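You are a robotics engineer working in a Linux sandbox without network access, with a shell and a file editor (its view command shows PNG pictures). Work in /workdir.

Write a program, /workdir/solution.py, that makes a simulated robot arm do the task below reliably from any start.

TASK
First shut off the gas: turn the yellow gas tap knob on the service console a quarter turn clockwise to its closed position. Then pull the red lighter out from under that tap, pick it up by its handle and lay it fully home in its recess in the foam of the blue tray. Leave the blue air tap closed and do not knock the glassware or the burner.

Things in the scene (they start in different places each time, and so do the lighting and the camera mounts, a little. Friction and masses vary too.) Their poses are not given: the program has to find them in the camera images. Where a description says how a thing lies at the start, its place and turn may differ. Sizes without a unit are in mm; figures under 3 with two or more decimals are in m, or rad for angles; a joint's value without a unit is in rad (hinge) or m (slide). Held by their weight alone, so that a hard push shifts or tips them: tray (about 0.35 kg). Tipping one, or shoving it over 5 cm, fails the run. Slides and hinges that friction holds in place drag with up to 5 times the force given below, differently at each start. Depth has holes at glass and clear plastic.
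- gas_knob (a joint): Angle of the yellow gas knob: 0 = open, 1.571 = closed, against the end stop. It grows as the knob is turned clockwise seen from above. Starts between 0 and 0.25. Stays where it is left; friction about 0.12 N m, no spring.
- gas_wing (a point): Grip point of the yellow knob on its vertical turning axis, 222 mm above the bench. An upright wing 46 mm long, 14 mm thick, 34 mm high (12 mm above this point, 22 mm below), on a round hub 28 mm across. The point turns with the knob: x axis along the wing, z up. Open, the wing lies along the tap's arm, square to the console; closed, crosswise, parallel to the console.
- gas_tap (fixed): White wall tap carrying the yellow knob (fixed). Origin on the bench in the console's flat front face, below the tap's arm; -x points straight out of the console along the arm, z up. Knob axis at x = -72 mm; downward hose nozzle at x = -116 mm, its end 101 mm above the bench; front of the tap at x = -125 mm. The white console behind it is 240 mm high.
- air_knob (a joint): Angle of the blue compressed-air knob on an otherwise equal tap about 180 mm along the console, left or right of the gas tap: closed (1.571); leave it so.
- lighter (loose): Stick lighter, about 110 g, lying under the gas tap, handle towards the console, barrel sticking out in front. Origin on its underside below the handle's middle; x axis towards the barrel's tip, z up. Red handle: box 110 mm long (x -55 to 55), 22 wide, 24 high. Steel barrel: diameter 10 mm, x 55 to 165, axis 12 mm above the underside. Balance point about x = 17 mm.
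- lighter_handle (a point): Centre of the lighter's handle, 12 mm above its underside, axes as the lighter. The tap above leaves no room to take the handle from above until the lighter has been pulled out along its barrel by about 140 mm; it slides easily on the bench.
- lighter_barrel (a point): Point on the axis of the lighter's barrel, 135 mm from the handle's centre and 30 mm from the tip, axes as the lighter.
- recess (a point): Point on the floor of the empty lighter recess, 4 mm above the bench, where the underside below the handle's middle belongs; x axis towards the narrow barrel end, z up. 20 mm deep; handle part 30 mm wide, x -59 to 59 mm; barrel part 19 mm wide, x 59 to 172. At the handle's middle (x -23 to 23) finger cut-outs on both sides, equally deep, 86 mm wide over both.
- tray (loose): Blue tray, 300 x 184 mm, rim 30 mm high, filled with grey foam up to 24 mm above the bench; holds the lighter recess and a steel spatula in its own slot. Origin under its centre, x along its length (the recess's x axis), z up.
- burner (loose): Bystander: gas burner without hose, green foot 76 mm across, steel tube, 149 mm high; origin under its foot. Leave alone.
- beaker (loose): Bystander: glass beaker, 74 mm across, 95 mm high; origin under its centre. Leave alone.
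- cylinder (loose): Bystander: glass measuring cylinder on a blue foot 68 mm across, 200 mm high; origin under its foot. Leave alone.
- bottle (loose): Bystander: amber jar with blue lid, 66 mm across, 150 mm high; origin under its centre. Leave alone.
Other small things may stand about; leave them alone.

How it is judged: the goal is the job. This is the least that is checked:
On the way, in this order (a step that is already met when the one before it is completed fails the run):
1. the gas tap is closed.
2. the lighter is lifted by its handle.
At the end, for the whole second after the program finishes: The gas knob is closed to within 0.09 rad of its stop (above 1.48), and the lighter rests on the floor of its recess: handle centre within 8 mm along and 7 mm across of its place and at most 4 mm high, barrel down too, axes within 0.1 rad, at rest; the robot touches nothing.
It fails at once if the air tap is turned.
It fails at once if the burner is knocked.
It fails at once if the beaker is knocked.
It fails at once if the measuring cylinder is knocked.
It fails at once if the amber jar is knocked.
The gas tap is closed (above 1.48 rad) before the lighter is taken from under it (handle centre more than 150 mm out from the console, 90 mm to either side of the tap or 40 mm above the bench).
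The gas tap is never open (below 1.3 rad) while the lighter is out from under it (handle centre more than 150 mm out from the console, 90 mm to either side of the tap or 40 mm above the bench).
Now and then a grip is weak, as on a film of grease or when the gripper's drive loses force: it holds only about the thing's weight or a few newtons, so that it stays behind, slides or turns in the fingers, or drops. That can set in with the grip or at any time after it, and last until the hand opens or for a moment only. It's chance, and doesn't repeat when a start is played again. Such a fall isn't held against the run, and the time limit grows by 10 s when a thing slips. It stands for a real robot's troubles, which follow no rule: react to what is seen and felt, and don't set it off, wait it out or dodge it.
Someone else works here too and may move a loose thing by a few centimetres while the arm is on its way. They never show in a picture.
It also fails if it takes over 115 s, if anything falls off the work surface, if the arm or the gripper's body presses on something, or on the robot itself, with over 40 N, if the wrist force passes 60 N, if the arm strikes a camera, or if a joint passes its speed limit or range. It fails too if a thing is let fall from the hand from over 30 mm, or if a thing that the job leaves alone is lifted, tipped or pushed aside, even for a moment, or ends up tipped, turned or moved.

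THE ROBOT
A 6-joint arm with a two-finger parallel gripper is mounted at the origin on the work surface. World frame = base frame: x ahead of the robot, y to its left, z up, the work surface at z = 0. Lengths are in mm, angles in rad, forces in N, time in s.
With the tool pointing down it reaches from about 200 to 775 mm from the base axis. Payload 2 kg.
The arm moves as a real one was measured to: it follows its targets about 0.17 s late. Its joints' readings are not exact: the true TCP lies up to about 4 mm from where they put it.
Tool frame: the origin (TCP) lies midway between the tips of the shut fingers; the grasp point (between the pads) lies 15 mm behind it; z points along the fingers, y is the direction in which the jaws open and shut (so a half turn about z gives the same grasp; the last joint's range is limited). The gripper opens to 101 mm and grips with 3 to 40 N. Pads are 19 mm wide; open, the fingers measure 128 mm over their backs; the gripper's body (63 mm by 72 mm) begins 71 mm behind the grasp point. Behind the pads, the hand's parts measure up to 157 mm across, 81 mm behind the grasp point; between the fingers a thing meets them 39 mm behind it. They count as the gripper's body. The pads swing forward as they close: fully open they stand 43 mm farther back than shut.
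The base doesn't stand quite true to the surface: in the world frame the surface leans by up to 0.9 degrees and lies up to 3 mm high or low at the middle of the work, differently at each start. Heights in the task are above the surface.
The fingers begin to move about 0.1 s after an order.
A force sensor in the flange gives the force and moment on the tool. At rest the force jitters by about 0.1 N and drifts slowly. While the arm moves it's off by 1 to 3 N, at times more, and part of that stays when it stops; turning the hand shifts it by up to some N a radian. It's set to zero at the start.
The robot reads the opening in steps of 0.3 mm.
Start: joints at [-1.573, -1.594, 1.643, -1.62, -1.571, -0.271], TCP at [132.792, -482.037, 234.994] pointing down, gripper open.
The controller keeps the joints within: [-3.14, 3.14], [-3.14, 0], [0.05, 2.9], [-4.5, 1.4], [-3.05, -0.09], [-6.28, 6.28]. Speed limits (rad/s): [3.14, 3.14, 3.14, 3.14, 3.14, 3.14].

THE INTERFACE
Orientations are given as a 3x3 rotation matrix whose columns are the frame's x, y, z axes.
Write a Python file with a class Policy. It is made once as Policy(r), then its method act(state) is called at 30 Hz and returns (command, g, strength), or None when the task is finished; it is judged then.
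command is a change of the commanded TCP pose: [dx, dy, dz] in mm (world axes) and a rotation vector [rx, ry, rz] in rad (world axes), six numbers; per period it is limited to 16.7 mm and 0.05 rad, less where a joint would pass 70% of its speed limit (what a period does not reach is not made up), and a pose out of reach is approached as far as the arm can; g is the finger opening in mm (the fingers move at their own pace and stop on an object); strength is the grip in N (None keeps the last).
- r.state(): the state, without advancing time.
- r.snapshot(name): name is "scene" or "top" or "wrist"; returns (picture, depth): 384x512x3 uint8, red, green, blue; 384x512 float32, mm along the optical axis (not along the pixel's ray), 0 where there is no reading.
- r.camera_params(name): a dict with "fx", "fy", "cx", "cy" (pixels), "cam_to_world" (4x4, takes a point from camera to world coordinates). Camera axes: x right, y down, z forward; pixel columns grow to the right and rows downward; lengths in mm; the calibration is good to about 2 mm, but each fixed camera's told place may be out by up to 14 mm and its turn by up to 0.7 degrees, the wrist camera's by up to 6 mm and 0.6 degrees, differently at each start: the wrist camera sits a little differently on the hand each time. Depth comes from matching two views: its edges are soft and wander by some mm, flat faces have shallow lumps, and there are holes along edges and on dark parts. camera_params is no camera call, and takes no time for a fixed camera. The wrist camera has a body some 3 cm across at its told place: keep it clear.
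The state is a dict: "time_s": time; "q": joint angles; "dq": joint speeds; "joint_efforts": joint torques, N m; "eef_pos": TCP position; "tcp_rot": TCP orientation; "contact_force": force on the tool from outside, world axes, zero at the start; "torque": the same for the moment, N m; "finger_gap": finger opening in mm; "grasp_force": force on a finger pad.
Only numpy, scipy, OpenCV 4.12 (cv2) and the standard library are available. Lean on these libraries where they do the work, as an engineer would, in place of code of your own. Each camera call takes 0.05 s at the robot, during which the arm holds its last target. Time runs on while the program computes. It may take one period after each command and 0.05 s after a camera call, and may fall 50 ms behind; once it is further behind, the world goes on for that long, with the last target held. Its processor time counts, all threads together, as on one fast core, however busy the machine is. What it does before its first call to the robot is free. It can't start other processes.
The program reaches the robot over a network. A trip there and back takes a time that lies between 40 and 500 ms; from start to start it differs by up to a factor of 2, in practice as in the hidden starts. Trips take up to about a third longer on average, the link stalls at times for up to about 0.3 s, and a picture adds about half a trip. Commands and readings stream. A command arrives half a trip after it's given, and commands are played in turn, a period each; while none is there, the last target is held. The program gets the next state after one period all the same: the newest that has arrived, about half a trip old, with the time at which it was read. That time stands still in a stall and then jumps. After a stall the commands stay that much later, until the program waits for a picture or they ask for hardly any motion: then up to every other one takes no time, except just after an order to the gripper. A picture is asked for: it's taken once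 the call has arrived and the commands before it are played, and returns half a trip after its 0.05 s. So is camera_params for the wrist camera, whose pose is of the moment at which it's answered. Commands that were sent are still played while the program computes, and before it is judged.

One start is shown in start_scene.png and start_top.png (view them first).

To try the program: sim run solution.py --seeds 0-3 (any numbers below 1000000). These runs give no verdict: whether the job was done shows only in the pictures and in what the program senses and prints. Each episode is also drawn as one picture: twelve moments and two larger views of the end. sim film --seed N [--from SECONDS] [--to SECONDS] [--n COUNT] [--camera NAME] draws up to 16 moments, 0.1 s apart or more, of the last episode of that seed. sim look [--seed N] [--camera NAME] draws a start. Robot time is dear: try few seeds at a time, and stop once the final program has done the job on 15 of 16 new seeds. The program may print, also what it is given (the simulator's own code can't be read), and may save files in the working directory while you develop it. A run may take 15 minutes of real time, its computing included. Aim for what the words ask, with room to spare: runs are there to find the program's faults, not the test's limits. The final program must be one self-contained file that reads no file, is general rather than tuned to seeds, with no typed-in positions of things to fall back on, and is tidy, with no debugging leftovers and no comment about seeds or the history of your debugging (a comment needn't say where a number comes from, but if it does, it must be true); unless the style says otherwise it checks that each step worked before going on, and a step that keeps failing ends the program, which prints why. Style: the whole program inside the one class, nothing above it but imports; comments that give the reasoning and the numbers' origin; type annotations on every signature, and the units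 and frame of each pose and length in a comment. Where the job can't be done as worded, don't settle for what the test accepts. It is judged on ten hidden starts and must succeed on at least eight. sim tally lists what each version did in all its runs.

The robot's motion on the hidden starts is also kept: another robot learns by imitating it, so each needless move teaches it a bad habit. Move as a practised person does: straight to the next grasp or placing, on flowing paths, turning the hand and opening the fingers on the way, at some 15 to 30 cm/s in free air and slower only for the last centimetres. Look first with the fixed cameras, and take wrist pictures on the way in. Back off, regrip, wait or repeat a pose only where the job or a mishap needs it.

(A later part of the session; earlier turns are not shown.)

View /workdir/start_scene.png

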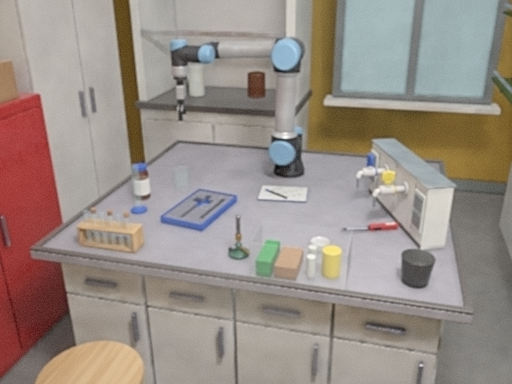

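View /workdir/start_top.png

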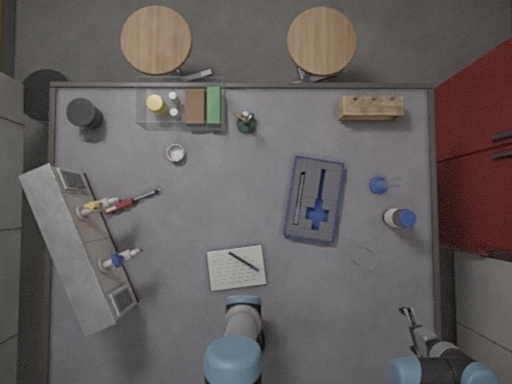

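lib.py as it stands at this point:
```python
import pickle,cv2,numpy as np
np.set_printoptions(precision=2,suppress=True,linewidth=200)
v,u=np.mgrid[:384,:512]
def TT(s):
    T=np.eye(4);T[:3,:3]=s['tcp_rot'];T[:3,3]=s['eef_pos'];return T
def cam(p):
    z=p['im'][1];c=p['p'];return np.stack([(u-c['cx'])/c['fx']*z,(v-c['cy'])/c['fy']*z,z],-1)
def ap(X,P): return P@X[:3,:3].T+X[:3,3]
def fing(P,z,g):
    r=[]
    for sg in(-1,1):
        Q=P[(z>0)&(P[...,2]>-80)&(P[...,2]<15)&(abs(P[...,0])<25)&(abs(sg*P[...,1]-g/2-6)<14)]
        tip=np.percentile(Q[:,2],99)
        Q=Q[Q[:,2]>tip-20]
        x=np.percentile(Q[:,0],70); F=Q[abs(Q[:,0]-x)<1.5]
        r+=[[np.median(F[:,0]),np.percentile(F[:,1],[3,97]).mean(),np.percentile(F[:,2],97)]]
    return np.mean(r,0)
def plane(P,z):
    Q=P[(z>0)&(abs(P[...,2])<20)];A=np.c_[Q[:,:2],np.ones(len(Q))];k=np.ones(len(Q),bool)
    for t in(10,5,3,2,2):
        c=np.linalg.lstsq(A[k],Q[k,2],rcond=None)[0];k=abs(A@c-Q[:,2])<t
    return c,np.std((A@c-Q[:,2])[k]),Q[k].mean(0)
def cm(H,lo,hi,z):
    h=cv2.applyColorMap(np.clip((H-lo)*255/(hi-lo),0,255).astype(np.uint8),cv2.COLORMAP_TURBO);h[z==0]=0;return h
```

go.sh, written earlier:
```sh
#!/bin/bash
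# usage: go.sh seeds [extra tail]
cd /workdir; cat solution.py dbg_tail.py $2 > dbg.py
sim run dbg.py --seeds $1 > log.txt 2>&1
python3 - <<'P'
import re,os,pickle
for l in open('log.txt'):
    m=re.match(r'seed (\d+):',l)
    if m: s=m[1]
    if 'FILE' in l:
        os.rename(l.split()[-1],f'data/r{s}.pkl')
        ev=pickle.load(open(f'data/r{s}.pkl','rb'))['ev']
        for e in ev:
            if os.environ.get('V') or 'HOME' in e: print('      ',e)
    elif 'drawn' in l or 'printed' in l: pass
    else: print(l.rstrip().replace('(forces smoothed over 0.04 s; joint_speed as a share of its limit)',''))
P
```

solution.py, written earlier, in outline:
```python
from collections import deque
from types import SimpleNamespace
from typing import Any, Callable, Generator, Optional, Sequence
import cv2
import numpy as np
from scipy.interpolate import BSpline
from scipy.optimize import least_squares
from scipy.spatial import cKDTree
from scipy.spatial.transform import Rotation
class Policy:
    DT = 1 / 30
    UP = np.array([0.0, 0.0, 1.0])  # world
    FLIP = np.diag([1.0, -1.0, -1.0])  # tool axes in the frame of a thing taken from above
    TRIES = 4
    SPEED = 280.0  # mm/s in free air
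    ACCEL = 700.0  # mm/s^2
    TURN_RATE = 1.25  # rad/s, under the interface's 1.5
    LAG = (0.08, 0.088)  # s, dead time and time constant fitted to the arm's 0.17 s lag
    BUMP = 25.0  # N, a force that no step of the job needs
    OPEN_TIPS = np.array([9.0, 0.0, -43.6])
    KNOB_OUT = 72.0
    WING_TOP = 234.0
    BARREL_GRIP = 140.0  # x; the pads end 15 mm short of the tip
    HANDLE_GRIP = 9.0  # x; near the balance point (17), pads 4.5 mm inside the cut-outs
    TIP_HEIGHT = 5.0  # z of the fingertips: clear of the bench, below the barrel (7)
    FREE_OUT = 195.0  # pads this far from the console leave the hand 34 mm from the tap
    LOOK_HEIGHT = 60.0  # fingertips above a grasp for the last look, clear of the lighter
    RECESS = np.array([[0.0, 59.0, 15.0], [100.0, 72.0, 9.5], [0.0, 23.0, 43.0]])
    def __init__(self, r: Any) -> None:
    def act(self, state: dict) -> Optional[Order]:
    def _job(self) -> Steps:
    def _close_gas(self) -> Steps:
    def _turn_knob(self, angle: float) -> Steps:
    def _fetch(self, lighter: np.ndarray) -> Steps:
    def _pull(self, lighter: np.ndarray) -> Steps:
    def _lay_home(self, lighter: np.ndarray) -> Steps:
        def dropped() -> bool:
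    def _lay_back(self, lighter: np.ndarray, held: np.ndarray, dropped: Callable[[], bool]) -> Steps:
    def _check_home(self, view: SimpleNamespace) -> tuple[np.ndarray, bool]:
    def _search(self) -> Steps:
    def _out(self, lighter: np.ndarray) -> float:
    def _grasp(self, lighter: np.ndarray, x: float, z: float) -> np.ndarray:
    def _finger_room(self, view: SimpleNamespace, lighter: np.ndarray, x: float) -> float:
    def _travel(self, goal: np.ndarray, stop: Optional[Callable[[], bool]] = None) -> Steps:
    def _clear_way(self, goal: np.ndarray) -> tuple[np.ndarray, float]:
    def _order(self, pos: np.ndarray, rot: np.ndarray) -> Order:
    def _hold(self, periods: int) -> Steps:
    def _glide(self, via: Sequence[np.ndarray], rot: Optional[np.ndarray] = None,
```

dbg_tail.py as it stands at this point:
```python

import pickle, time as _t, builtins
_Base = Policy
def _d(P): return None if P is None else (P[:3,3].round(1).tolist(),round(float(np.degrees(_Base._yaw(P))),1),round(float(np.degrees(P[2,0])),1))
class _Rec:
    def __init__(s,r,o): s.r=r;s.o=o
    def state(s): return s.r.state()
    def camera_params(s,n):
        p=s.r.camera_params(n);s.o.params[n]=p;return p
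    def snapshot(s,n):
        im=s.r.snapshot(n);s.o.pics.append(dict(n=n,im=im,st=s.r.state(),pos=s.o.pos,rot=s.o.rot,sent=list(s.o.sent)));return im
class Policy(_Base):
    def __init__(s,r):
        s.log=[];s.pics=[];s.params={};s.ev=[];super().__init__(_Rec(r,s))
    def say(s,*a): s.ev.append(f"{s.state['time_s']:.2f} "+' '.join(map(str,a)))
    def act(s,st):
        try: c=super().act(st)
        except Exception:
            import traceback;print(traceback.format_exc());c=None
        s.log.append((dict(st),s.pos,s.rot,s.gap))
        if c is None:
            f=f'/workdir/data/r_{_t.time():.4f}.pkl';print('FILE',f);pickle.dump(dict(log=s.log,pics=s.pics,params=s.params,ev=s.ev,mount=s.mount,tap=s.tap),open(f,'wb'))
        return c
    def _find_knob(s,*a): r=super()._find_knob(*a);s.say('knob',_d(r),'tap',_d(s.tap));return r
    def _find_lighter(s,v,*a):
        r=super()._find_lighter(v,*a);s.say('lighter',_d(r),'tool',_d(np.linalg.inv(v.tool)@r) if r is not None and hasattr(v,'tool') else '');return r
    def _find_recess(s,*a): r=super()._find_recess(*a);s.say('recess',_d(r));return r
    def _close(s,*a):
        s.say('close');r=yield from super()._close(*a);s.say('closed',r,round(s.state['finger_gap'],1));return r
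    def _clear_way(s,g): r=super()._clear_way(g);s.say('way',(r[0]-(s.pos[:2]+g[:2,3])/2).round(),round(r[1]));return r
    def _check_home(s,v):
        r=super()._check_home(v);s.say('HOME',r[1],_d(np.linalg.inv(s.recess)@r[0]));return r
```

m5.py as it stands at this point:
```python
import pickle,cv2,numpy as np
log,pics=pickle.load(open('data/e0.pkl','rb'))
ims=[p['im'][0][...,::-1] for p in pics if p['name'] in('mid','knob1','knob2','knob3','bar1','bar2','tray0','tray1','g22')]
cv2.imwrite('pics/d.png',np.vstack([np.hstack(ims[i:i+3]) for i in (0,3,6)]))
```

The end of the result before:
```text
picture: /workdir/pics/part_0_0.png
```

```bash
cd /workdir; python3 - <<'E'
s=open('dbg_tail.py').read()
s=s.replace("s.o.params[n]=p;return p","s.o.put('param',(n,p));return p")
s=s.replace("s.o.pics.append(dict(n=n,im=im,st=s.r.state(),pos=s.o.pos,rot=s.o.rot,sent=list(s.o.sent)))","s.o.put('pic',dict(n=n,im=im,st=s.r.state(),pos=s.o.pos,rot=s.o.rot,sent=list(s.o.sent)))")
s=s.replace("s.log=[];s.pics=[];s.params={};s.ev=[];","f=f'/workdir/data/r_{_t.time():.4f}.pkl';print('FILE',f);s.f=open(f,'wb');")
s=s.replace("""    def say(s,*a): s.ev.append(f"{s.state['time_s']:.2f} "+' '.join(map(str,a)))""","""    def put(s,k,v): pickle.dump((k,v),s.f);s.f.flush()
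    def say(s,*a): s.put('ev',f"{s.state['time_s']:.2f} "+' '.join(map(str,a)))""")
i=s.index("        s.log.append");j=s.index("        return c\n")
s=s[:i]+"        s.put('log',(dict(st),s.pos,s.rot,s.gap))\n"+s[j:]
s=s.replace("def _find_lighter(s,v,*a):\n","def _find_lighter(s,v,*a):\n        s.put('fl',a)\n")
open('dbg_tail.py','w').write(s)
s=open('go.sh').read()
s=s.replace("import re,os,pickle","import re,os,pickle\nfrom lib import load").replace("pickle.load(open(f'data/r{s}.pkl','rb'))['ev']","load(s)['ev']")
open('go.sh','w').write(s)
open('lib.py','a').write('''
def load(s):
    import collections
    d=collections.defaultdict(list);f=open(f'/workdir/data/r{s}.pkl','rb')
    while True:
        try:k,v=pickle.load(f)
        except Exception:break
        if k=='fl':v=(len(d['pic'])-1,*v)
        d[k].append(v)
    return d
def trace(s,a,b,step=2):
    for st,p,R,g in load(s)['log'][::step]:
        if a<=st['time_s']<=b:
            Rt=st['tcp_rot'];print(f"{st['time_s']:.2f}",(st['eef_pos']-p).round(1),p.round(1),'yaw %.1f %.1f'%(np.degrees(np.arctan2(Rt[1,0],Rt[0,0])),np.degrees(np.arctan2(R[1,0],R[0,0]))),'F',(st['contact_force']@Rt).round(1),'T',st['torque'].round(2),'gap %.1f/%d gf %.1f'%(st['finger_gap'],g,st['grasp_force']))
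def replay(s):
    from solution import Policy
    D=load(s);par=dict(D['param'][::-1])
    class R:
        k=0
        def state(s): return s.st
        def camera_params(s,n): return par[n]
        def snapshot(s,n):
            s.k+=1;return D['pic'][s.k-1]['im']
    r=R();r.st=D['pic'][0]['st'];p=Policy(r);p._survey()
    def look(k):
        q=D['pic'][k];r.k=k;r.st=q['st'];p.pos,p.rot=q['pos'],q['rot'];p.sent.extend(q['sent'])
        return p._look() if q['n']=='wrist' else p._look_top()
    v=look(2);p._register(v,p._find_knob(v,p.pos))
    return D,p,look
def d(P): return None if P is None else (P[:3,3].round(1).tolist(),round(float(np.degrees(np.arctan2(P[1,0],P[0,0]))),2),round(float(np.degrees(P[2,0])),2))
''')
E
V=1 ./go.sh 1-1; python3 -c "
from lib import *
trace(1,5,11);print();trace(1,12.5,23,3)
D=load(1);ims=[p['im'][0][...,::-1] for p in D['pic'][2:11]];ims+=[ims[0]*0]*9
cv2.imwrite('pics/d.png',np.vstack([np.hstack(ims[i:i+3]) for i in (0,3,6)]))"
```

View /workdir/pics/d.png

```text
seed 1: stopped at 27.32 s: the force at the wrist passed 60 N (27.32 s, 0.06 s of it while the program computed)
  peaks : {'wrist_N': 65.23, 'joint_speed': 0.55}
       0.00 recess ([462.3, -214.9, -9.7], 9.6, -0.7)
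       5.17 knob ([369.5, 310.8, 234.8], 109.6, 0.0) tap ([330.5, 391.6, -6.4], -63.2, -0.0)
       5.90 close
       6.53 closed True 12.9
       9.09 knob ([368.2, 311.4, 234.7], -152.7, -0.0) tap ([336.5, 374.8, 0.8], -62.7, -0.0)
       9.09 lighter ([371.9, 313.5, -0.9], -68.5, 0.4) tool ([-3.3, 1.3, 208.7], -86.0, -0.4)
       12.01 lighter ([369.7, 315.6, -0.7], -68.7, -0.0) tool ([-144.6, 1.4, 67.5], 0.3, 0.4)
       12.78 close
       13.42 closed True 9.0
       14.74 way [0. 0.] 66
       16.37 lighter ([420.1, 185.7, -0.9], -68.5, -0.1) tool ([-16.2, 0.2, 63.7], -0.2, 0.1)
       17.14 close
       17.74 closed True 21.1
       17.74 way [0. 0.] 66
       20.34 lighter ([467.4, -225.2, 51.5], 9.2, -0.8) tool ([-9.6, -0.8, 5.5], 0.4, 0.0)
       20.34 recess ([467.1, -231.7, 3.6], 10.1, -1.3)
       22.33 lighter ([439.0, -240.6, 3.4], 12.1, -1.4) tool ([-37.4, 2.9, 69.8], -1.6, 0.1)
       22.33 recess ([466.5, -231.8, 2.8], 10.2, -1.4)
       22.33 HOME False ([-28.6, -3.8, -0.2], 1.9, 0.0)
       23.26 lighter ([415.8, -247.6, 2.7], 13.0, -0.6) tool ([-38.5, 2.6, 64.5], -1.3, -0.8)
       24.12 close
       24.66 closed False 33.2
       26.08 lighter ([384.8, -275.1, -0.8], 16.0, 0.8) tool ([-45.4, 19.9, 19.8], -2.9, -1.3)
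       27.11 close
    The lighter is not seated: taking it up again.
    The fingers missed the handle.
    The hand met something: backing off.
1 run
5.20 [-0.2  0.   2.3] [363.4 326.3 265.9] yaw -70.3 -70.4 F [-0.6 -1.1 -0.4] T [ 0.   -0.02  0.02] gap 37.9/38 gf 0.0
5.26 [-1.3  2.9  6.3] [364.3 324.  261.6] yaw -70.3 -70.4 F [-1.  -1.1 -0.1] T [-0.01 -0.02  0.01] gap 37.9/38 gf 0.0
5.33 [-2.6  6.5 13.2] [365.6 320.6 254.6] yaw -70.4 -70.4 F [-0.8 -0.9 -0.2] T [-0.02 -0.02  0.01] gap 37.9/38 gf 0.0
5.40 [-4.  10.1 22. ] [367.  317.1 245.7] yaw -70.4 -70.4 F [-0.2 -0.9 -0.5] T [-0.02 -0.02  0.02] gap 37.9/38 gf 0.0
5.47 [-5.1 12.9 31.1] [368.1 314.4 236.6] yaw -70.4 -70.4 F [-0.5 -0.8 -0.7] T [-0.01 -0.01  0.01] gap 37.9/38 gf 0.0
5.53 [-5.7 14.6 39.9] [368.8 312.4 227.3] yaw -70.4 -70.4 F [-0.4 -1.2 -1.1] T [ 0.   -0.01  0.01] gap 37.9/38 gf 0.0
5.60 [-5.6 14.4 44.8] [369.2 311.5 220. ] yaw -70.3 -70.4 F [-1.8 -0.3 -0.4] T [ 0.02  0.   -0.  ] gap 37.9/38 gf 0.0
5.67 [-4.8 12.7 45.7] [369.4 311.1 215.1] yaw -70.3 -70.4 F [-0.1 -0.8 -0.6] T [ 0.01 -0.    0.02] gap 37.9/38 gf 0.0
5.73 [-3.8 10.1 42.9] [369.5 310.9 211.7] yaw -70.4 -70.4 F [-2.  -0.8 -1. ] T [-0.03 -0.01  0.01] gap 37.9/38 gf 0.0
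5.80 [-2.6  7.3 37.5] [369.5 310.9 209.4] yaw -70.4 -70.4 F [-0.2 -1.2  0.1] T [-0.02 -0.02  0.01] gap 37.9/38 gf 0.0
5.87 [-1.6  4.8 30.6] [369.5 310.8 207.8] yaw -70.4 -70.4 F [-0.3 -1.1 -0.1] T [-0.05 -0.03  0.02] gap 37.9/38 gf 0.0
5.93 [-1.   2.8 22.3] [369.5 310.8 207.8] yaw -70.4 -70.4 F [-0.4 -1.   0.4] T [-0.05 -0.04  0.02] gap 37.9/0 gf 0.0
6.00 [-0.5  1.5 15.5] [369.5 310.8 207.8] yaw -70.4 -70.4 F [ 0.4  0.6 -0.4] T [-0.04 -0.02  0.  ] gap 37.9/0 gf 0.0
6.07 [-0.3  0.8 10.2] [369.5 310.8 207.8] yaw -70.4 -70.4 F [ 0.3 -1.5 -0.8] T [-0.04 -0.03  0.02] gap 37.9/0 gf 0.0
6.13 [-0.2  0.4  6.3] [369.5 310.8 207.8] yaw -70.4 -70.4 F [-0.9 -1.2  0.4] T [-0.02 -0.02  0.01] gap 37.9/0 gf 0.0
6.20 [-0.1  0.2  3.4] [369.5 310.8 207.8] yaw -70.4 -70.4 F [-1.4 -0.3 -0.2] T [-0.02 -0.01 -0.  ] gap 37.9/0 gf 0.0
6.27 [-0.1  0.1  1.7] [369.5 310.8 207.8] yaw -70.4 -70.4 F [-1.  -0.4 -0.2] T [-0.02 -0.02  0.  ] gap 34.8/0 gf 0.0
6.33 [-0.1  0.   0.8] [369.5 310.8 207.8] yaw -70.4 -70.4 F [-1.2 -0.3  0.4] T [-0.01 -0.03  0.  ] gap 26.7/0 gf 0.0
6.40 [-0.   0.   0.3] [369.5 310.8 207.8] yaw -70.4 -70.4 F [-0.9 -0.3 -0.3] T [-0.01 -0.02 -0.  ] gap 18.3/0 gf 0.0
6.47 [-0.2 -0.1  0.5] [369.5 310.8 207.8] yaw -70.4 -70.4 F [-0.2  5.1 -7.3] T [-0.92  1.92 -0.18] gap 12.9/0 gf 33.9
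6.53 [-0.2 -0.1  0.4] [369.5 310.8 207.8] yaw -70.4 -70.5 F [ 0.4  4.8 -9.2] T [-0.91  1.93 -0.17] gap 12.9/0 gf 34.1
6.60 [-0.2 -0.1  0.4] [369.5 310.8 207.8] yaw -70.4 -71.2 F [ 0.1  4.7 -9.4] T [-0.92  1.97 -0.16] gap 12.9/0 gf 34.1
6.67 [-0.2 -0.1  0.4] [369.5 310.8 207.8] yaw -70.4 -72.6 F [ 0.2  5.  -9.9] T [-0.92  1.98 -0.17] gap 12.9/0 gf 34.1
6.73 [-0.2 -0.1  0.4] [369.5 310.8 207.8] yaw -70.4 -74.5 F [ 0.1  5.1 -9.7] T [-0.93  1.98 -0.17] gap 12.9/0 gf 34.1
6.80 [-0.2 -0.1  0.4] [369.5 310.8 207.8] yaw -70.4 -77.1 F [ 0.1  5.  -9.5] T [-0.93  2.   -0.17] gap 12.9/0 gf 34.1
6.87 [-0.2 -0.1  0.5] [369.5 310.8 207.8] yaw -70.4 -80.1 F [ 0.1  4.8 -9.6] T [-0.94  2.   -0.14] gap 12.9/0 gf 34.1
6.93 [-0.2 -0.1  0.4] [369.5 310.8 207.8] yaw -70.7 -83.5 F [ 0.2  5.  -9.7] T [-1.03  1.97  0.05] gap 12.9/0 gf 34.0
6.99 [-0.2 -0.1  0.4] [369.5 310.8 207.8] yaw -71.2 -87.3 F [  0.8   4.6 -10.1] T [-1.11  1.96  0.29] gap 12.9/0 gf 34.1
7.07 [-0.3 -0.1  0.4] [369.5 310.8 207.8] yaw -72.5 -91.5 F [  2.    5.6 -10.1] T [-1.17  2.03  0.27] gap 12.9/0 gf 34.1
7.13 [-0.3 -0.1  0.4] [369.5 310.8 207.8] yaw -74.3 -95.8 F [  0.5   6.6 -11.3] T [-1.24  2.13  0.26] gap 12.9/0 gf 34.1
7.20 [-0.3 -0.1  0.4] [369.5 310.8 207.8] yaw -76.6 -100.4 F [  1.7   7.5 -10.3] T [-1.31  2.27  0.26] gap 12.9/0 gf 34.2
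7.27 [-0.3 -0.1  0.4] [369.5 310.8 207.8] yaw -79.4 -105.2 F [  3.4   7.8 -10.8] T [-1.38  2.41  0.27] gap 12.9/0 gf 34.3
7.33 [-0.4 -0.2  0.4] [369.5 310.8 207.8] yaw -82.6 -110.0 F [  3.3   8.9 -11.9] T [-1.46  2.58  0.27] gap 12.9/0 gf 34.4
7.40 [-0.4 -0.2  0.4] [369.5 310.8 207.8] yaw -86.2 -114.8 F [  4.5   9.4 -11.7] T [-1.53  2.8   0.28] gap 12.9/0 gf 34.5
7.46 [-0.5 -0.2  0.4] [369.5 310.8 207.8] yaw -89.7 -119.7 F [  5.2   9.7 -13.1] T [-1.62  2.98  0.27] gap 12.9/0 gf 34.6
7.53 [-0.6 -0.2  0.4] [369.5 310.8 207.8] yaw -94.4 -124.4 F [  6.6  11.2 -11.9] T [-1.67  3.24  0.27] gap 12.9/0 gf 34.7
7.60 [-0.6 -0.2  0.4] [369.5 310.8 207.8] yaw -98.9 -129.0 F [  7.4  11.8 -12.4] T [-1.73  3.48  0.26] gap 12.9/0 gf 34.9
7.67 [-0.7 -0.2  0.4] [369.5 310.8 207.8] yaw -103.5 -133.4 F [ 10.5  12.1 -13.4] T [-1.77  3.73  0.27] gap 12.9/0 gf 35.0
7.73 [-0.8 -0.2  0.4] [369.5 310.8 207.8] yaw -108.2 -137.5 F [ 11.1  13.  -15.1] T [-1.79  3.98  0.27] gap 12.9/0 gf 35.1
7.80 [-0.8 -0.2  0.4] [369.5 310.8 207.8] yaw -113.0 -141.3 F [ 11.9  13.6 -14.8] T [-1.55  4.01  0.26] gap 12.9/0 gf 35.1
7.87 [-0.9 -0.1  0.4] [369.5 310.8 207.8] yaw -117.8 -144.8 F [ 13.   13.5 -13.3] T [-1.54  4.22  0.27] gap 12.9/0 gf 35.3
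7.93 [-0.9 -0.1  0.4] [369.5 310.8 207.8] yaw -122.5 -147.8 F [ 15.   12.6 -14.7] T [-1.46  4.37  0.26] gap 12.9/0 gf 35.4
8.00 [-1.  -0.   0.4] [369.5 310.8 207.8] yaw -127.1 -150.3 F [ 15.5  13.8 -14.5] T [-1.37  4.5   0.25] gap 12.9/0 gf 35.4
8.07 [-1.   0.   0.4] [369.5 310.8 207.8] yaw -131.5 -152.3 F [ 16.4  15.1 -14.2] T [-1.29  4.64  0.25] gap 12.9/0 gf 35.5
8.13 [-1.1  0.   0.4] [369.5 310.8 207.8] yaw -135.6 -153.7 F [ 17.2  12.5 -14.4] T [-1.19  4.74  0.26] gap 12.9/0 gf 35.5
8.20 [-1.1  0.1  0.4] [369.5 310.8 207.8] yaw -139.5 -154.4 F [ 18.2  13.3 -13.6] T [-1.11  4.82  0.25] gap 12.9/0 gf 35.5
8.27 [-1.1  0.1  0.4] [369.5 310.8 207.8] yaw -143.0 -154.5 F [ 20.9  12.3 -14.2] T [-1.01  4.91  0.26] gap 12.9/0 gf 35.5
8.33 [-1.2  0.2  0.4] [369.5 310.8 207.8] yaw -146.2 -154.5 F [ 21.   11.3 -14.5] T [-0.94  4.97  0.26] gap 12.9/0 gf 35.6
8.40 [-1.2  0.2  0.4] [369.5 310.8 207.8] yaw -148.8 -154.5 F [ 21.   11.1 -14.8] T [-0.88  5.03  0.25] gap 12.9/38 gf 35.6
8.47 [-1.2  0.2  0.4] [369.5 310.8 207.8] yaw -150.9 -154.5 F [ 22.2  10.9 -14.5] T [-0.85  5.08  0.25] gap 12.9/38 gf 35.6
8.53 [-1.2  0.2  0.4] [369.5 310.8 207.8] yaw -152.5 -154.5 F [ 22.9  11.  -14.5] T [-0.8   5.11  0.26] gap 12.9/38 gf 35.6
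8.59 [-1.2  0.2  0.4] [369.5 310.8 207.8] yaw -153.4 -154.5 F [ 22.7  10.7 -14.5] T [-0.79  5.12  0.26] gap 12.9/38 gf 35.6
8.67 [-1.3  0.2  0.4] [369.5 310.8 207.8] yaw -153.9 -154.5 F [ 23.4  10.4 -14.9] T [-0.92  5.18  0.55] gap 12.9/38 gf 35.8
9.12 [-0.   0.  -2.7] [369.5 310.8 210.5] yaw -154.5 -154.5 F [ 8.8  5.3 -0.3] T [-0.02  0.04 -0.04] gap 37.9/34 gf 0.0
9.19 [-0.   0.  -7.6] [369.5 310.8 215.4] yaw -154.5 -154.5 F [ 8.7  5.1 -0.4] T [-0.03  0.04 -0.04] gap 37.9/34 gf 0.0
9.25 [  0.   0. -16.] [369.5 310.8 223.8] yaw -154.5 -154.5 F [ 8.5  5.1 -0.3] T [-0.01  0.04 -0.05] gap 37.9/34 gf 0.0
9.32 [  0.    0.  -27.5] [369.5 310.8 235.3] yaw -154.5 -154.5 F [ 8.8  5.1 -0.4] T [ 0.    0.05 -0.03] gap 37.9/34 gf 0.0
9.38 [ -0.1  -0.  -40.6] [369.5 310.8 248.5] yaw -154.5 -154.2 F [9.2 5.1 0. ] T [-0.02  0.04 -0.04] gap 37.9/34 gf 0.0
9.46 [ -0.1  -0.  -50.1] [369.5 310.8 259. ] yaw -154.5 -153.2 F [8.4 5.  0.9] T [-0.01  0.03 -0.03] gap 34.3/34 gf 0.0
9.53 [ -0.4   0.7 -54.9] [369.8 310.1 266.3] yaw -154.5 -152.1 F [8.8 5.4 1.1] T [-0.02  0.03 -0.04] gap 34.0/34 gf 0.0
9.59 [ -2.8   6.2 -53.4] [372.2 304.6 269.7] yaw -154.5 -150.6 F [8.2 5.5 0.5] T [-0.02  0.04 -0.04] gap 34.0/34 gf 0.0
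9.66 [ -6.7  15.3 -47.6] [376.1 295.5 271.8] yaw -154.5 -148.1 F [8.4 4.  1.2] T [-0.01  0.03 -0.04] gap 34.0/34 gf 0.0
9.72 [-11.8  27.3 -38.8] [381.4 283.6 273.2] yaw -154.4 -144.0 F [8.3 3.7 0.8] T [-0.01  0.04 -0.04] gap 34.0/34 gf 0.0
9.79 [-16.8  39.3 -28.7] [386.5 271.7 274. ] yaw -153.9 -139.2 F [ 8.9  3.8 -1.2] T [-0.    0.03 -0.03] gap 34.0/34 gf 0.0
9.86 [-21.1  49.5 -19.5] [391.1 261.1 274.5] yaw -153.2 -134.5 F [ 8.   4.4 -0.2] T [ 0.04  0.03 -0.03] gap 34.0/34 gf 0.0
9.93 [-24.6  57.4 -12.7] [395.4 251.3 274.7] yaw -152.1 -129.7 F [8.3 5.8 0.2] T [ 0.09  0.08 -0.04] gap 34.0/34 gf 0.0
9.98 [-27.   62.8  -8.6] [399.4 242.  274.8] yaw -150.8 -124.9 F [7.2 6.5 0.6] T [ 0.11  0.08 -0.06] gap 34.0/34 gf 0.0
10.05 [-27.8  64.4  -5.3] [403.4 233.  274.8] yaw -148.4 -120.2 F [ 5.2  5.3 -1.4] T [ 0.08  0.07 -0.05] gap 34.0/34 gf 0.0
10.12 [-26.8  62.2  -2.6] [407.2 224.2 274.4] yaw -144.6 -115.4 F [ 6.4  4.5 -1.2] T [ 0.    0.04 -0.05] gap 34.0/34 gf 0.0
10.19 [-25.9  60.4  -0.5] [411.  215.5 273.6] yaw -140.4 -110.6 F [ 5.4  6.2 -1.9] T [-0.03  0.03 -0.06] gap 34.0/34 gf 0.0
10.26 [-25.2  58.7   1.7] [414.7 206.9 272.2] yaw -136.0 -105.9 F [ 5.4  3.5 -2.2] T [-0.04  0.03 -0.05] gap 34.0/34 gf 0.0
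10.32 [-24.6  57.3   4.4] [418.5 198.2 270. ] yaw -131.4 -101.1 F [ 5.7  2.6 -1. ] T [-0.04  0.03 -0.06] gap 34.0/34 gf 0.0
10.39 [-24.2  56.4   7.8] [422.2 189.6 266.8] yaw -126.7 -96.3 F [4.5 4.  0.1] T [-0.04  0.01 -0.04] gap 34.0/34 gf 0.0
10.46 [-23.9  55.6  12.5] [425.9 181.2 262.1] yaw -122.0 -91.5 F [ 3.6  3.8 -0.6] T [-0.02  0.01 -0.05] gap 34.0/34 gf 0.0
10.52 [-23.9  55.6  18.9] [429.3 173.3 255.4] yaw -117.8 -86.8 F [4.7 2.8 0.8] T [-0.02  0.01 -0.07] gap 34.0/34 gf 0.0
10.59 [-22.5  52.3  27.6] [432.2 166.7 245.9] yaw -112.4 -82.0 F [2.4 2.4 0.3] T [-0.02  0.01 -0.04] gap 34.0/34 gf 0.0
10.66 [-20.6  47.8  39.1] [434.1 162.5 233.1] yaw -107.7 -77.2 F [ 3.3  3.8 -0.3] T [-0.03  0.01 -0.03] gap 34.0/34 gf 0.0
10.72 [-17.2  40.2  53.5] [434.5 161.4 216.7] yaw -102.9 -72.7 F [1.8 3.4 0.4] T [-0.01  0.01 -0.04] gap 34.0/34 gf 0.0
10.79 [-13.1  30.9  69. ] [434.1 162.2 198.1] yaw -98.1 -69.4 F [-0.4  3.7 -0.3] T [-0.02  0.01 -0.03] gap 34.0/34 gf 0.0
10.85 [-9.  21.9 83.7] [433.3 163.8 179.6] yaw -94.0 -68.5 F [-0.8  3.7 -1.9] T [-0.03 -0.   -0.03] gap 34.0/34 gf 0.0
10.93 [-4.  11.  95.1] [432.2 166.  161.1] yaw -88.6 -68.5 F [ 0.9  0.7 -1.1] T [-0.04 -0.02 -0.03] gap 34.0/34 gf 0.0
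10.98 [ -0.1   2.7 105.9] [430.8 168.6 142.7] yaw -84.4 -68.5 F [ 1.3  0.6 -2.1] T [-0.09 -0.03 -0.01] gap 34.0/34 gf 0.0

12.52 [ 1.2 -0.5 40.3] [420.5 185.2  11.8] yaw -68.5 -68.7 F [-1.1 -0.4 -3. ] T [-0.02  0.    0.02] gap 34.0/34 gf 0.0
12.62 [ 0.6 -0.1 33.4] [420.5 185.2   7.7] yaw -68.6 -68.7 F [-0.5 -1.8 -1.1] T [-0.02 -0.01  0.02] gap 34.0/34 gf 0.0
12.72 [ 0.2 -0.1 24.6] [420.5 185.2   5. ] yaw -68.7 -68.7 F [ 0.3  0.2 -1.3] T [-0.02 -0.02  0.01] gap 34.0/34 gf 0.0
12.82 [ 0.  -0.  16.1] [420.5 185.2   4.3] yaw -68.7 -68.7 F [-0.2 -1.8 -0.2] T [-0.01 -0.02  0.02] gap 34.0/0 gf 0.0
12.91 [-0.  -0.   9.9] [420.5 185.2   4.3] yaw -68.7 -68.7 F [ 0.1 -1.9  0.1] T [-0.01 -0.01  0.03] gap 34.0/0 gf 0.0
13.02 [-0.  -0.   4.9] [420.5 185.2   4.3] yaw -68.7 -68.7 F [ 0.4 -0.4 -0.6] T [-0.03 -0.02  0.02] gap 34.0/0 gf 0.0
13.12 [-0.  -0.   1.9] [420.5 185.2   4.3] yaw -68.7 -68.7 F [-0.8 -1.2 -0.2] T [-0.02 -0.    0.02] gap 34.0/0 gf 0.0
13.22 [-0.1 -0.   0.6] [420.5 185.2   4.3] yaw -68.7 -68.7 F [-0.1 -1.  -0.8] T [-0.02 -0.01  0.01] gap 22.8/0 gf 0.0
13.32 [-0.  -0.   0.2] [420.5 185.2   4.3] yaw -68.7 -68.7 F [-0.8 -1.4 -0.7] T [ 0.   -0.08  0.01] gap 9.8/0 gf 0.3
13.42 [-0.3  0.8  0.1] [420.8 184.4   4.3] yaw -68.7 -68.7 F [-0.4 -0.9 -1.2] T [-0.08  0.06  0.04] gap 9.0/0 gf 12.2
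13.52 [-2.6  6.7 -0. ] [423.1 178.5   4.3] yaw -68.7 -68.7 F [-0.7 -1.  -1.4] T [-0.1   0.05  0.04] gap 9.0/0 gf 12.2
13.62 [-7.4 19.  -0.1] [427.9 166.2   4.4] yaw -68.7 -68.7 F [-0.4 -1.  -1.1] T [-0.09  0.05  0.04] gap 9.0/0 gf 12.2
13.72 [-14.2  36.4  -0.2] [434.7 148.7   4.6] yaw -68.7 -68.7 F [-1.  -0.7 -1. ] T [0.07 0.1  0.03] gap 9.0/0 gf 12.2
13.82 [-20.7  53.2  -0.4] [441.8 130.6   4.7] yaw -68.7 -68.7 F [-0.6 -1.9  0. ] T [0.19 0.05 0.03] gap 9.0/0 gf 12.2
13.92 [-25.6  65.9  -0.5] [448.8 112.4   4.8] yaw -68.7 -68.7 F [-2.  -0.8 -0.3] T [0.23 0.07 0.02] gap 9.0/0 gf 12.2
14.02 [-28.4  73.2  -0.5] [455.9  94.3   5. ] yaw -68.7 -68.7 F [-1.  -1.   0.4] T [0.18 0.07 0.02] gap 9.0/0 gf 12.2
14.12 [-29.   75.1  -0.5] [462.6  77.1   5.1] yaw -68.7 -68.7 F [-1.  -1.6  0.6] T [0.07 0.02 0.02] gap 9.0/0 gf 12.1
14.22 [-26.7  69.4  -0.5] [467.1  65.5   5.2] yaw -68.7 -68.7 F [-0.5 -0.7 -0.4] T [0.03 0.01 0.03] gap 9.0/0 gf 12.1
14.32 [-22.3  58.1  -0.5] [469.7  59.    5.2] yaw -68.7 -68.7 F [-1.6 -1.   0.1] T [0.03 0.01 0.01] gap 9.0/0 gf 12.1
14.42 [-16.7  43.8  -0.3] [471.1  55.3   5.2] yaw -68.7 -68.7 F [-0.9 -0.7  1.4] T [-0.    0.    0.01] gap 9.0/0 gf 12.1
14.52 [-10.9  28.8  -0.2] [471.7  53.8   5.3] yaw -68.7 -68.7 F [-1.8 -0.6  0.5] T [-0.08 -0.03  0.01] gap 9.0/26 gf 12.1
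14.62 [-6.2 16.4 -0.1] [471.7  53.8   5.3] yaw -68.7 -68.7 F [-1.  -1.1  0.7] T [-0.07 -0.02  0.01] gap 9.0/26 gf 12.1
14.72 [-3.1  8.3 -0.1] [471.7  53.8   5.3] yaw -68.7 -68.7 F [-0.2 -1.1  0. ] T [-0.06 -0.01  0.03] gap 9.0/26 gf 12.1
14.82 [-1.3  3.4 -4.4] [471.7  53.9   9.6] yaw -68.7 -68.7 F [-0.4 -1.   0.5] T [-0.05 -0.02  0.02] gap 9.0/44 gf 12.1
14.92 [ -0.2   0.6 -15.5] [471.4  54.4  20.7] yaw -68.7 -68.7 F [-1.6 -0.8 -0.1] T [-0.04 -0.02  0.  ] gap 16.0/44 gf 0.0
15.02 [  1.1  -2.9 -33.1] [470.4  57.1  38.4] yaw -68.7 -68.7 F [-0.1 -0.7 -0.1] T [-0.02 -0.01  0.01] gap 25.9/44 gf 0.0
15.11 [  4.3 -11.3 -50.8] [467.2  65.2  56.6] yaw -68.7 -68.7 F [ 0.2 -0.4  0. ] T [-0.02 -0.01  0.01] gap 28.1/44 gf 0.0
15.22 [  9.1 -23.7 -54.9] [462.3  77.8  65. ] yaw -68.7 -68.7 F [-0.6 -0.5  2. ] T [-0.    0.    0.02] gap 41.6/44 gf 0.0
15.32 [ 15.9 -41.3 -45.9] [455.3  95.9  65.8] yaw -68.7 -68.7 F [-0.5 -1.7  2.5] T [-0.03 -0.03  0.02] gap 44.1/44 gf 0.0
15.42 [ 24.5 -62.5 -30.5] [445.9 120.1  65.8] yaw -68.7 -68.7 F [ 1.4 -1.6 -1. ] T [-0.1  -0.05  0.02] gap 44.1/44 gf 0.0
15.52 [ 30.8 -77.9 -14.9] [437.1 142.5  65.8] yaw -68.7 -68.7 F [-0.8 -0.8 -0.8] T [-0.09 -0.04  0.01] gap 44.1/44 gf 0.0
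15.62 [ 32.6 -82.2  -4.9] [430.9 158.6  65.4] yaw -68.7 -68.7 F [ 0.4 -0.1 -0.2] T [-0.1  -0.04  0.  ] gap 44.1/44 gf 0.0
15.72 [ 29.8 -75.    0. ] [427.  168.4  64.1] yaw -68.7 -68.7 F [-0.2 -0.9  0.8] T [-0.11 -0.05  0.01] gap 44.1/44 gf 0.0
15.82 [ 23.4 -58.5   3. ] [425.  173.6  62.3] yaw -68.7 -68.7 F [-0.6 -0.5  1.8] T [0.   0.   0.01] gap 44.1/44 gf 0.0
15.92 [ 16.  -39.5   5.6] [424.2 175.7  60. ] yaw -68.7 -68.7 F [-0.4 -1.9  0.4] T [0.07 0.   0.01] gap 44.1/44 gf 0.0
16.41 [ 0.4 -1.   2.6] [423.9 176.3  57.2] yaw -68.7 -68.7 F [ 0.2 -0.8 -0.1] T [-0.01 -0.02  0.02] gap 44.1/44 gf 0.0
16.51 [ 0.7 -1.4 11. ] [423.5 177.1  48.5] yaw -68.7 -68.6 F [ 0.2 -0.6  0. ] T [-0.01 -0.01  0.02] gap 44.1/44 gf 0.0
16.61 [ 0.7 -1.4 24.9] [423.5 177.2  34.4] yaw -68.7 -68.5 F [-0.2 -0.9 -0.3] T [-0.02 -0.02  0.01] gap 44.1/44 gf 0.0
16.71 [ 0.7 -1.3 36. ] [423.5 177.2  23. ] yaw -68.7 -68.5 F [-0.1 -0.7 -0.6] T [-0.03 -0.01  0.  ] gap 44.1/44 gf 0.0
16.81 [ 0.5 -0.8 40.6] [423.4 177.2  15.2] yaw -68.7 -68.5 F [-0.6 -0.5 -0.7] T [-0.02 -0.01  0.01] gap 44.1/44 gf 0.0
16.91 [ 0.5 -0.3 37.9] [423.4 177.3  10. ] yaw -68.6 -68.5 F [ 0.4 -1.5 -0.3] T [-0.02 -0.02  0.03] gap 44.1/44 gf 0.0
17.01 [ 0.3 -0.1 29.8] [423.4 177.3   6.5] yaw -68.6 -68.5 F [ 0.  -1.4 -0.6] T [-0.02 -0.02  0.02] gap 44.1/44 gf 0.0
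17.10 [ 0.1 -0.1 22.3] [423.4 177.3   4.1] yaw -68.5 -68.5 F [-1.2 -1.1  0.3] T [-0.02 -0.02  0.02] gap 44.1/44 gf 0.0
17.21 [ 0.  -0.  13.4] [423.4 177.3   4.1] yaw -68.5 -68.5 F [-1.5 -1.   0.8] T [-0.02 -0.02  0.02] gap 44.1/0 gf 0.0
17.31 [-0.  -0.   7.6] [423.4 177.3   4.1] yaw -68.5 -68.5 F [ 0.2 -1.6  1. ] T [-0.02 -0.02  0.02] gap 44.1/0 gf 0.0
17.41 [ 0.  -0.   3.6] [423.4 177.3   4.1] yaw -68.5 -68.5 F [-0.1 -0.6  0.1] T [-0.03 -0.01  0.02] gap 44.1/0 gf 0.0
17.51 [-0.1 -0.   1.2] [423.4 177.3   4.1] yaw -68.5 -68.5 F [-0.1 -1.3  0.6] T [-0.03 -0.02  0.02] gap 39.9/0 gf 0.0
17.60 [-0.1 -0.   0.4] [423.4 177.3   4.1] yaw -68.5 -68.5 F [-0.5 -1.3 -0.4] T [-0.02 -0.02  0.02] gap 28.4/0 gf 0.0
17.71 [0.3 0.1 0.5] [423.4 177.3   4.1] yaw -68.5 -68.5 F [-1.4  0.3 -8.2] T [-0.04  0.62  0.02] gap 21.1/0 gf 26.1
17.81 [ 0.3  0.2 -4.1] [423.5 177.1   8.7] yaw -68.5 -68.5 F [-1.6  1.1 -9.8] T [-0.08  0.9   0.01] gap 21.1/0 gf 26.2
17.91 [  0.1   2.  -15.3] [423.7 175.3  19.9] yaw -68.5 -68.5 F [ -1.6   1.2 -10. ] T [-0.1   0.96  0.01] gap 21.1/0 gf 26.3
18.01 [ -1.    9.8 -31.8] [424.7 167.5  36.4] yaw -68.5 -68.5 F [-1.7  1.2 -9.8] T [-0.11  0.94  0.01] gap 21.1/0 gf 26.3
18.11 [ -3.8  28.  -46.6] [427.2 149.2  51.8] yaw -68.5 -68.2 F [-0.4 -1.7  1.2] T [-0.02  0.    0.03] gap 21.1/0 gf 26.4
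18.21 [ -7.4  53.5 -51.5] [430.7 123.3  61.2] yaw -68.5 -65.6 F [-0.6 -1.2  1.9] T [0.02 0.01 0.02] gap 21.1/0 gf 26.4
18.31 [-10.7  78.4 -45.2] [434.3  95.9  65.1] yaw -68.5 -60.7 F [-1.3 -1.4  2.6] T [0.11 0.01 0.  ] gap 21.1/0 gf 26.4
18.41 [-13.   98.2 -31.9] [438.   68.2  65.8] yaw -68.5 -54.2 F [-0.3 -2.3  1.5] T [0.17 0.02 0.02] gap 21.1/0 gf 26.4
18.51 [-13.9 107.7 -18.4] [441.4  42.9  65.8] yaw -67.8 -47.0 F [-2.4 -0.8  0.5] T [0.15 0.01 0.01] gap 21.1/0 gf 26.4
18.60 [-14.  110.2  -9.1] [444.5  19.9  65.8] yaw -65.7 -39.9 F [-1.6 -0.9  0.2] T [ 0.06 -0.    0.02] gap 21.1/0 gf 26.4
18.71 [-13.1 104.2  -3.1] [447.4  -2.1  65.8] yaw -61.2 -32.8 F [ 1.5 -1.2  0.6] T [ 0.01 -0.02  0.02] gap 21.1/0 gf 26.4
18.81 [-12.4  99.1  -1. ] [450.3 -23.7  65.8] yaw -55.3 -25.6 F [-1.  -2.6  0.4] T [-0.04 -0.01  0.04] gap 21.1/0 gf 26.4
18.91 [-12.1  95.7  -0.3] [453.2 -45.7  65.8] yaw -48.7 -18.5 F [ 0.5 -3.5  1.1] T [-0.04 -0.02  0.06] gap 21.1/0 gf 26.4
19.01 [-12.1  95.2  -0.1] [456.3 -68.8  65.8] yaw -41.7 -11.3 F [-1.2 -4.2  1.4] T [-0.02 -0.02  0.06] gap 21.1/0 gf 26.4
19.11 [-12.7  98.4  -0.1] [459.8 -94.4  65.8] yaw -34.6 -4.2 F [-0.5 -5.4  2.4] T [ 0.   -0.01  0.09] gap 21.1/0 gf 26.4
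19.21 [-13.4 104.1  -0.1] [ 463.5 -122.1   65.8] yaw -27.4 2.3 F [-0.1 -5.6  0.9] T [ 0.03 -0.02  0.11] gap 21.1/0 gf 26.4
19.31 [-14.2 109.7   0.1] [ 467.2 -149.8   65.6] yaw -20.3 6.9 F [ 1.7 -7.5  1.1] T [ 0.04 -0.03  0.13] gap 21.1/0 gf 26.4
19.41 [-14.7 114.    1. ] [ 470.8 -177.3   64.7] yaw -13.1 9.3 F [ 1.5 -7.4  1. ] T [ 0.07 -0.01  0.13] gap 21.1/0 gf 26.4
19.51 [-14.3 111.6   2.8] [ 473.9 -200.    63. ] yaw -6.1 9.6 F [  2.3 -10.4   1.2] T [ 0.08 -0.02  0.16] gap 21.1/0 gf 26.4
19.61 [-12.7 100.4   5.3] [ 476.  -215.6   60.6] yaw 0.2 9.6 F [ 1.9 -9.4  0.9] T [ 0.04 -0.02  0.17] gap 21.1/0 gf 26.4
19.71 [-10.3  82.    7.8] [ 477.2 -224.6   57.8] yaw 5.1 9.6 F [ 2.7 -8.4  0.3] T [ 0.04 -0.02  0.18] gap 21.1/0 gf 26.4
19.81 [-7.2 59.4  9.8] [ 477.7 -228.7   55. ] yaw 7.9 9.6 F [ 5.1 -7.8  0.9] T [-0.04 -0.03  0.18] gap 21.1/0 gf 26.4
19.91 [-4.6 37.8 10.9] [ 477.9 -230.1   52.4] yaw 9.0 9.6 F [  4.3 -10.3   0.5] T [-0.08 -0.04  0.19] gap 21.1/0 gf 26.4
20.41 [0.  0.8 4.8] [ 477.7 -230.4   47.9] yaw 9.6 9.7 F [  4.1 -10.5   1.3] T [ 0.02 -0.02  0.19] gap 21.1/0 gf 26.4
20.51 [ 0.4  0.7 15.8] [ 477.4 -230.6   36.6] yaw 9.6 10.5 F [  4.4 -10.2   1. ] T [ 0.05 -0.02  0.19] gap 21.1/0 gf 26.4
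20.61 [ 0.6  0.7 26.3] [ 477.2 -230.6   26. ] yaw 9.6 10.6 F [ 4.1 -9.9  0.8] T [ 0.04 -0.03  0.18] gap 21.1/0 gf 26.4
20.71 [ 0.8  0.5 32.4] [ 477.  -230.7   18.9] yaw 9.6 10.6 F [ 3.9 -9.9 -0.4] T [ 0.05 -0.03  0.17] gap 21.1/0 gf 26.4
20.80 [ 0.9  0.3 32.9] [ 476.9 -230.7   14.1] yaw 9.9 10.6 F [ 3.9 -9.1  0. ] T [ 0.05 -0.03  0.18] gap 21.1/0 gf 26.4
20.91 [ 0.7  0.1 26.6] [ 476.9 -230.7   10.9] yaw 10.3 10.6 F [ 2.8 -9.6  0.9] T [ 0.05 -0.06  0.19] gap 21.1/0 gf 26.4
21.01 [ 0.4  0.1 18.8] [ 476.8 -230.7    9.4] yaw 10.5 10.6 F [  4.7 -10.9   0.5] T [ 0.06 -0.05  0.18] gap 21.1/36 gf 26.4
21.11 [ 0.2  0.1 11.4] [ 476.8 -230.7    9.4] yaw 10.5 10.6 F [  4.1 -10.2   0.9] T [ 0.05 -0.03  0.18] gap 21.1/36 gf 26.4
21.21 [0.  0.1 5.4] [ 476.8 -230.7   10.1] yaw 10.5 10.6 F [ 4.  -9.9  1.3] T [ 0.04 -0.05  0.17] gap 21.1/36 gf 26.4
21.31 [-0.   0.1 -4.7] [ 476.8 -230.7   16.6] yaw 10.5 10.6 F [  4.1 -10.3   0.7] T [ 0.05 -0.05  0.19] gap 21.1/36 gf 26.4
21.40 [ -0.1   0.1 -19.5] [ 476.8 -230.7   29.8] yaw 10.5 10.6 F [ 3.7 -9.9 -0.6] T [ 0.05 -0.06  0.17] gap 28.1/36 gf 0.0
21.51 [ -0.   0. -39.] [ 476.8 -230.7   48.7] yaw 10.6 10.6 F [  3.8 -10.1  -0.3] T [ 0.05 -0.06  0.18] gap 36.0/36 gf 0.0
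21.60 [ -0.1   0.1 -52.4] [ 476.8 -230.7   63.4] yaw 10.6 10.6 F [ 3.5 -9.6  0.3] T [ 0.06 -0.06  0.18] gap 36.0/36 gf 0.0
21.70 [ -0.2   0.1 -55.2] [ 476.8 -230.7   71.9] yaw 10.6 10.6 F [ 3.8 -9.9  0.5] T [ 0.06 -0.03  0.19] gap 36.0/36 gf 0.0
21.81 [ -0.1   0.1 -47. ] [ 476.8 -230.7   76.7] yaw 10.6 10.6 F [  3.9 -10.4  -0.3] T [ 0.06 -0.05  0.18] gap 36.0/36 gf 0.0
21.90 [  0.2  -0.1 -35.1] [ 476.8 -230.7   79.4] yaw 10.6 10.6 F [ 2.1 -9.  -0.2] T [ 0.05 -0.04  0.17] gap 36.0/36 gf 0.0
22.40 [3.5 0.9 1.5] [ 473.4 -231.6   77.4] yaw 10.6 10.6 F [  4.  -10.4   0.1] T [ 0.05 -0.05  0.18] gap 36.0/44 gf 0.0
22.50 [12.   3.3  6.9] [ 464.9 -234.    72.3] yaw 10.6 10.6 F [  3.9 -10.1   0.1] T [ 0.06 -0.05  0.18] gap 36.0/44 gf 0.0
22.60 [19.9  5.6 11.7] [ 456.9 -236.3   67.6] yaw 10.6 11.2 F [  4.  -10.5  -0.1] T [ 0.05 -0.05  0.18] gap 36.0/44 gf 0.0
22.70 [23.8  6.6 14. ] [ 452.4 -237.5   65. ] yaw 10.6 11.9 F [ 4.4 -9.7 -0.2] T [ 0.07 -0.09  0.18] gap 39.9/44 gf 0.0
22.79 [23.2  6.4 13.7] [ 449.8 -238.3   63.5] yaw 10.6 12.1 F [  4.8 -10.2  -0.5] T [ 0.07 -0.13  0.19] gap 44.1/44 gf 0.0
```

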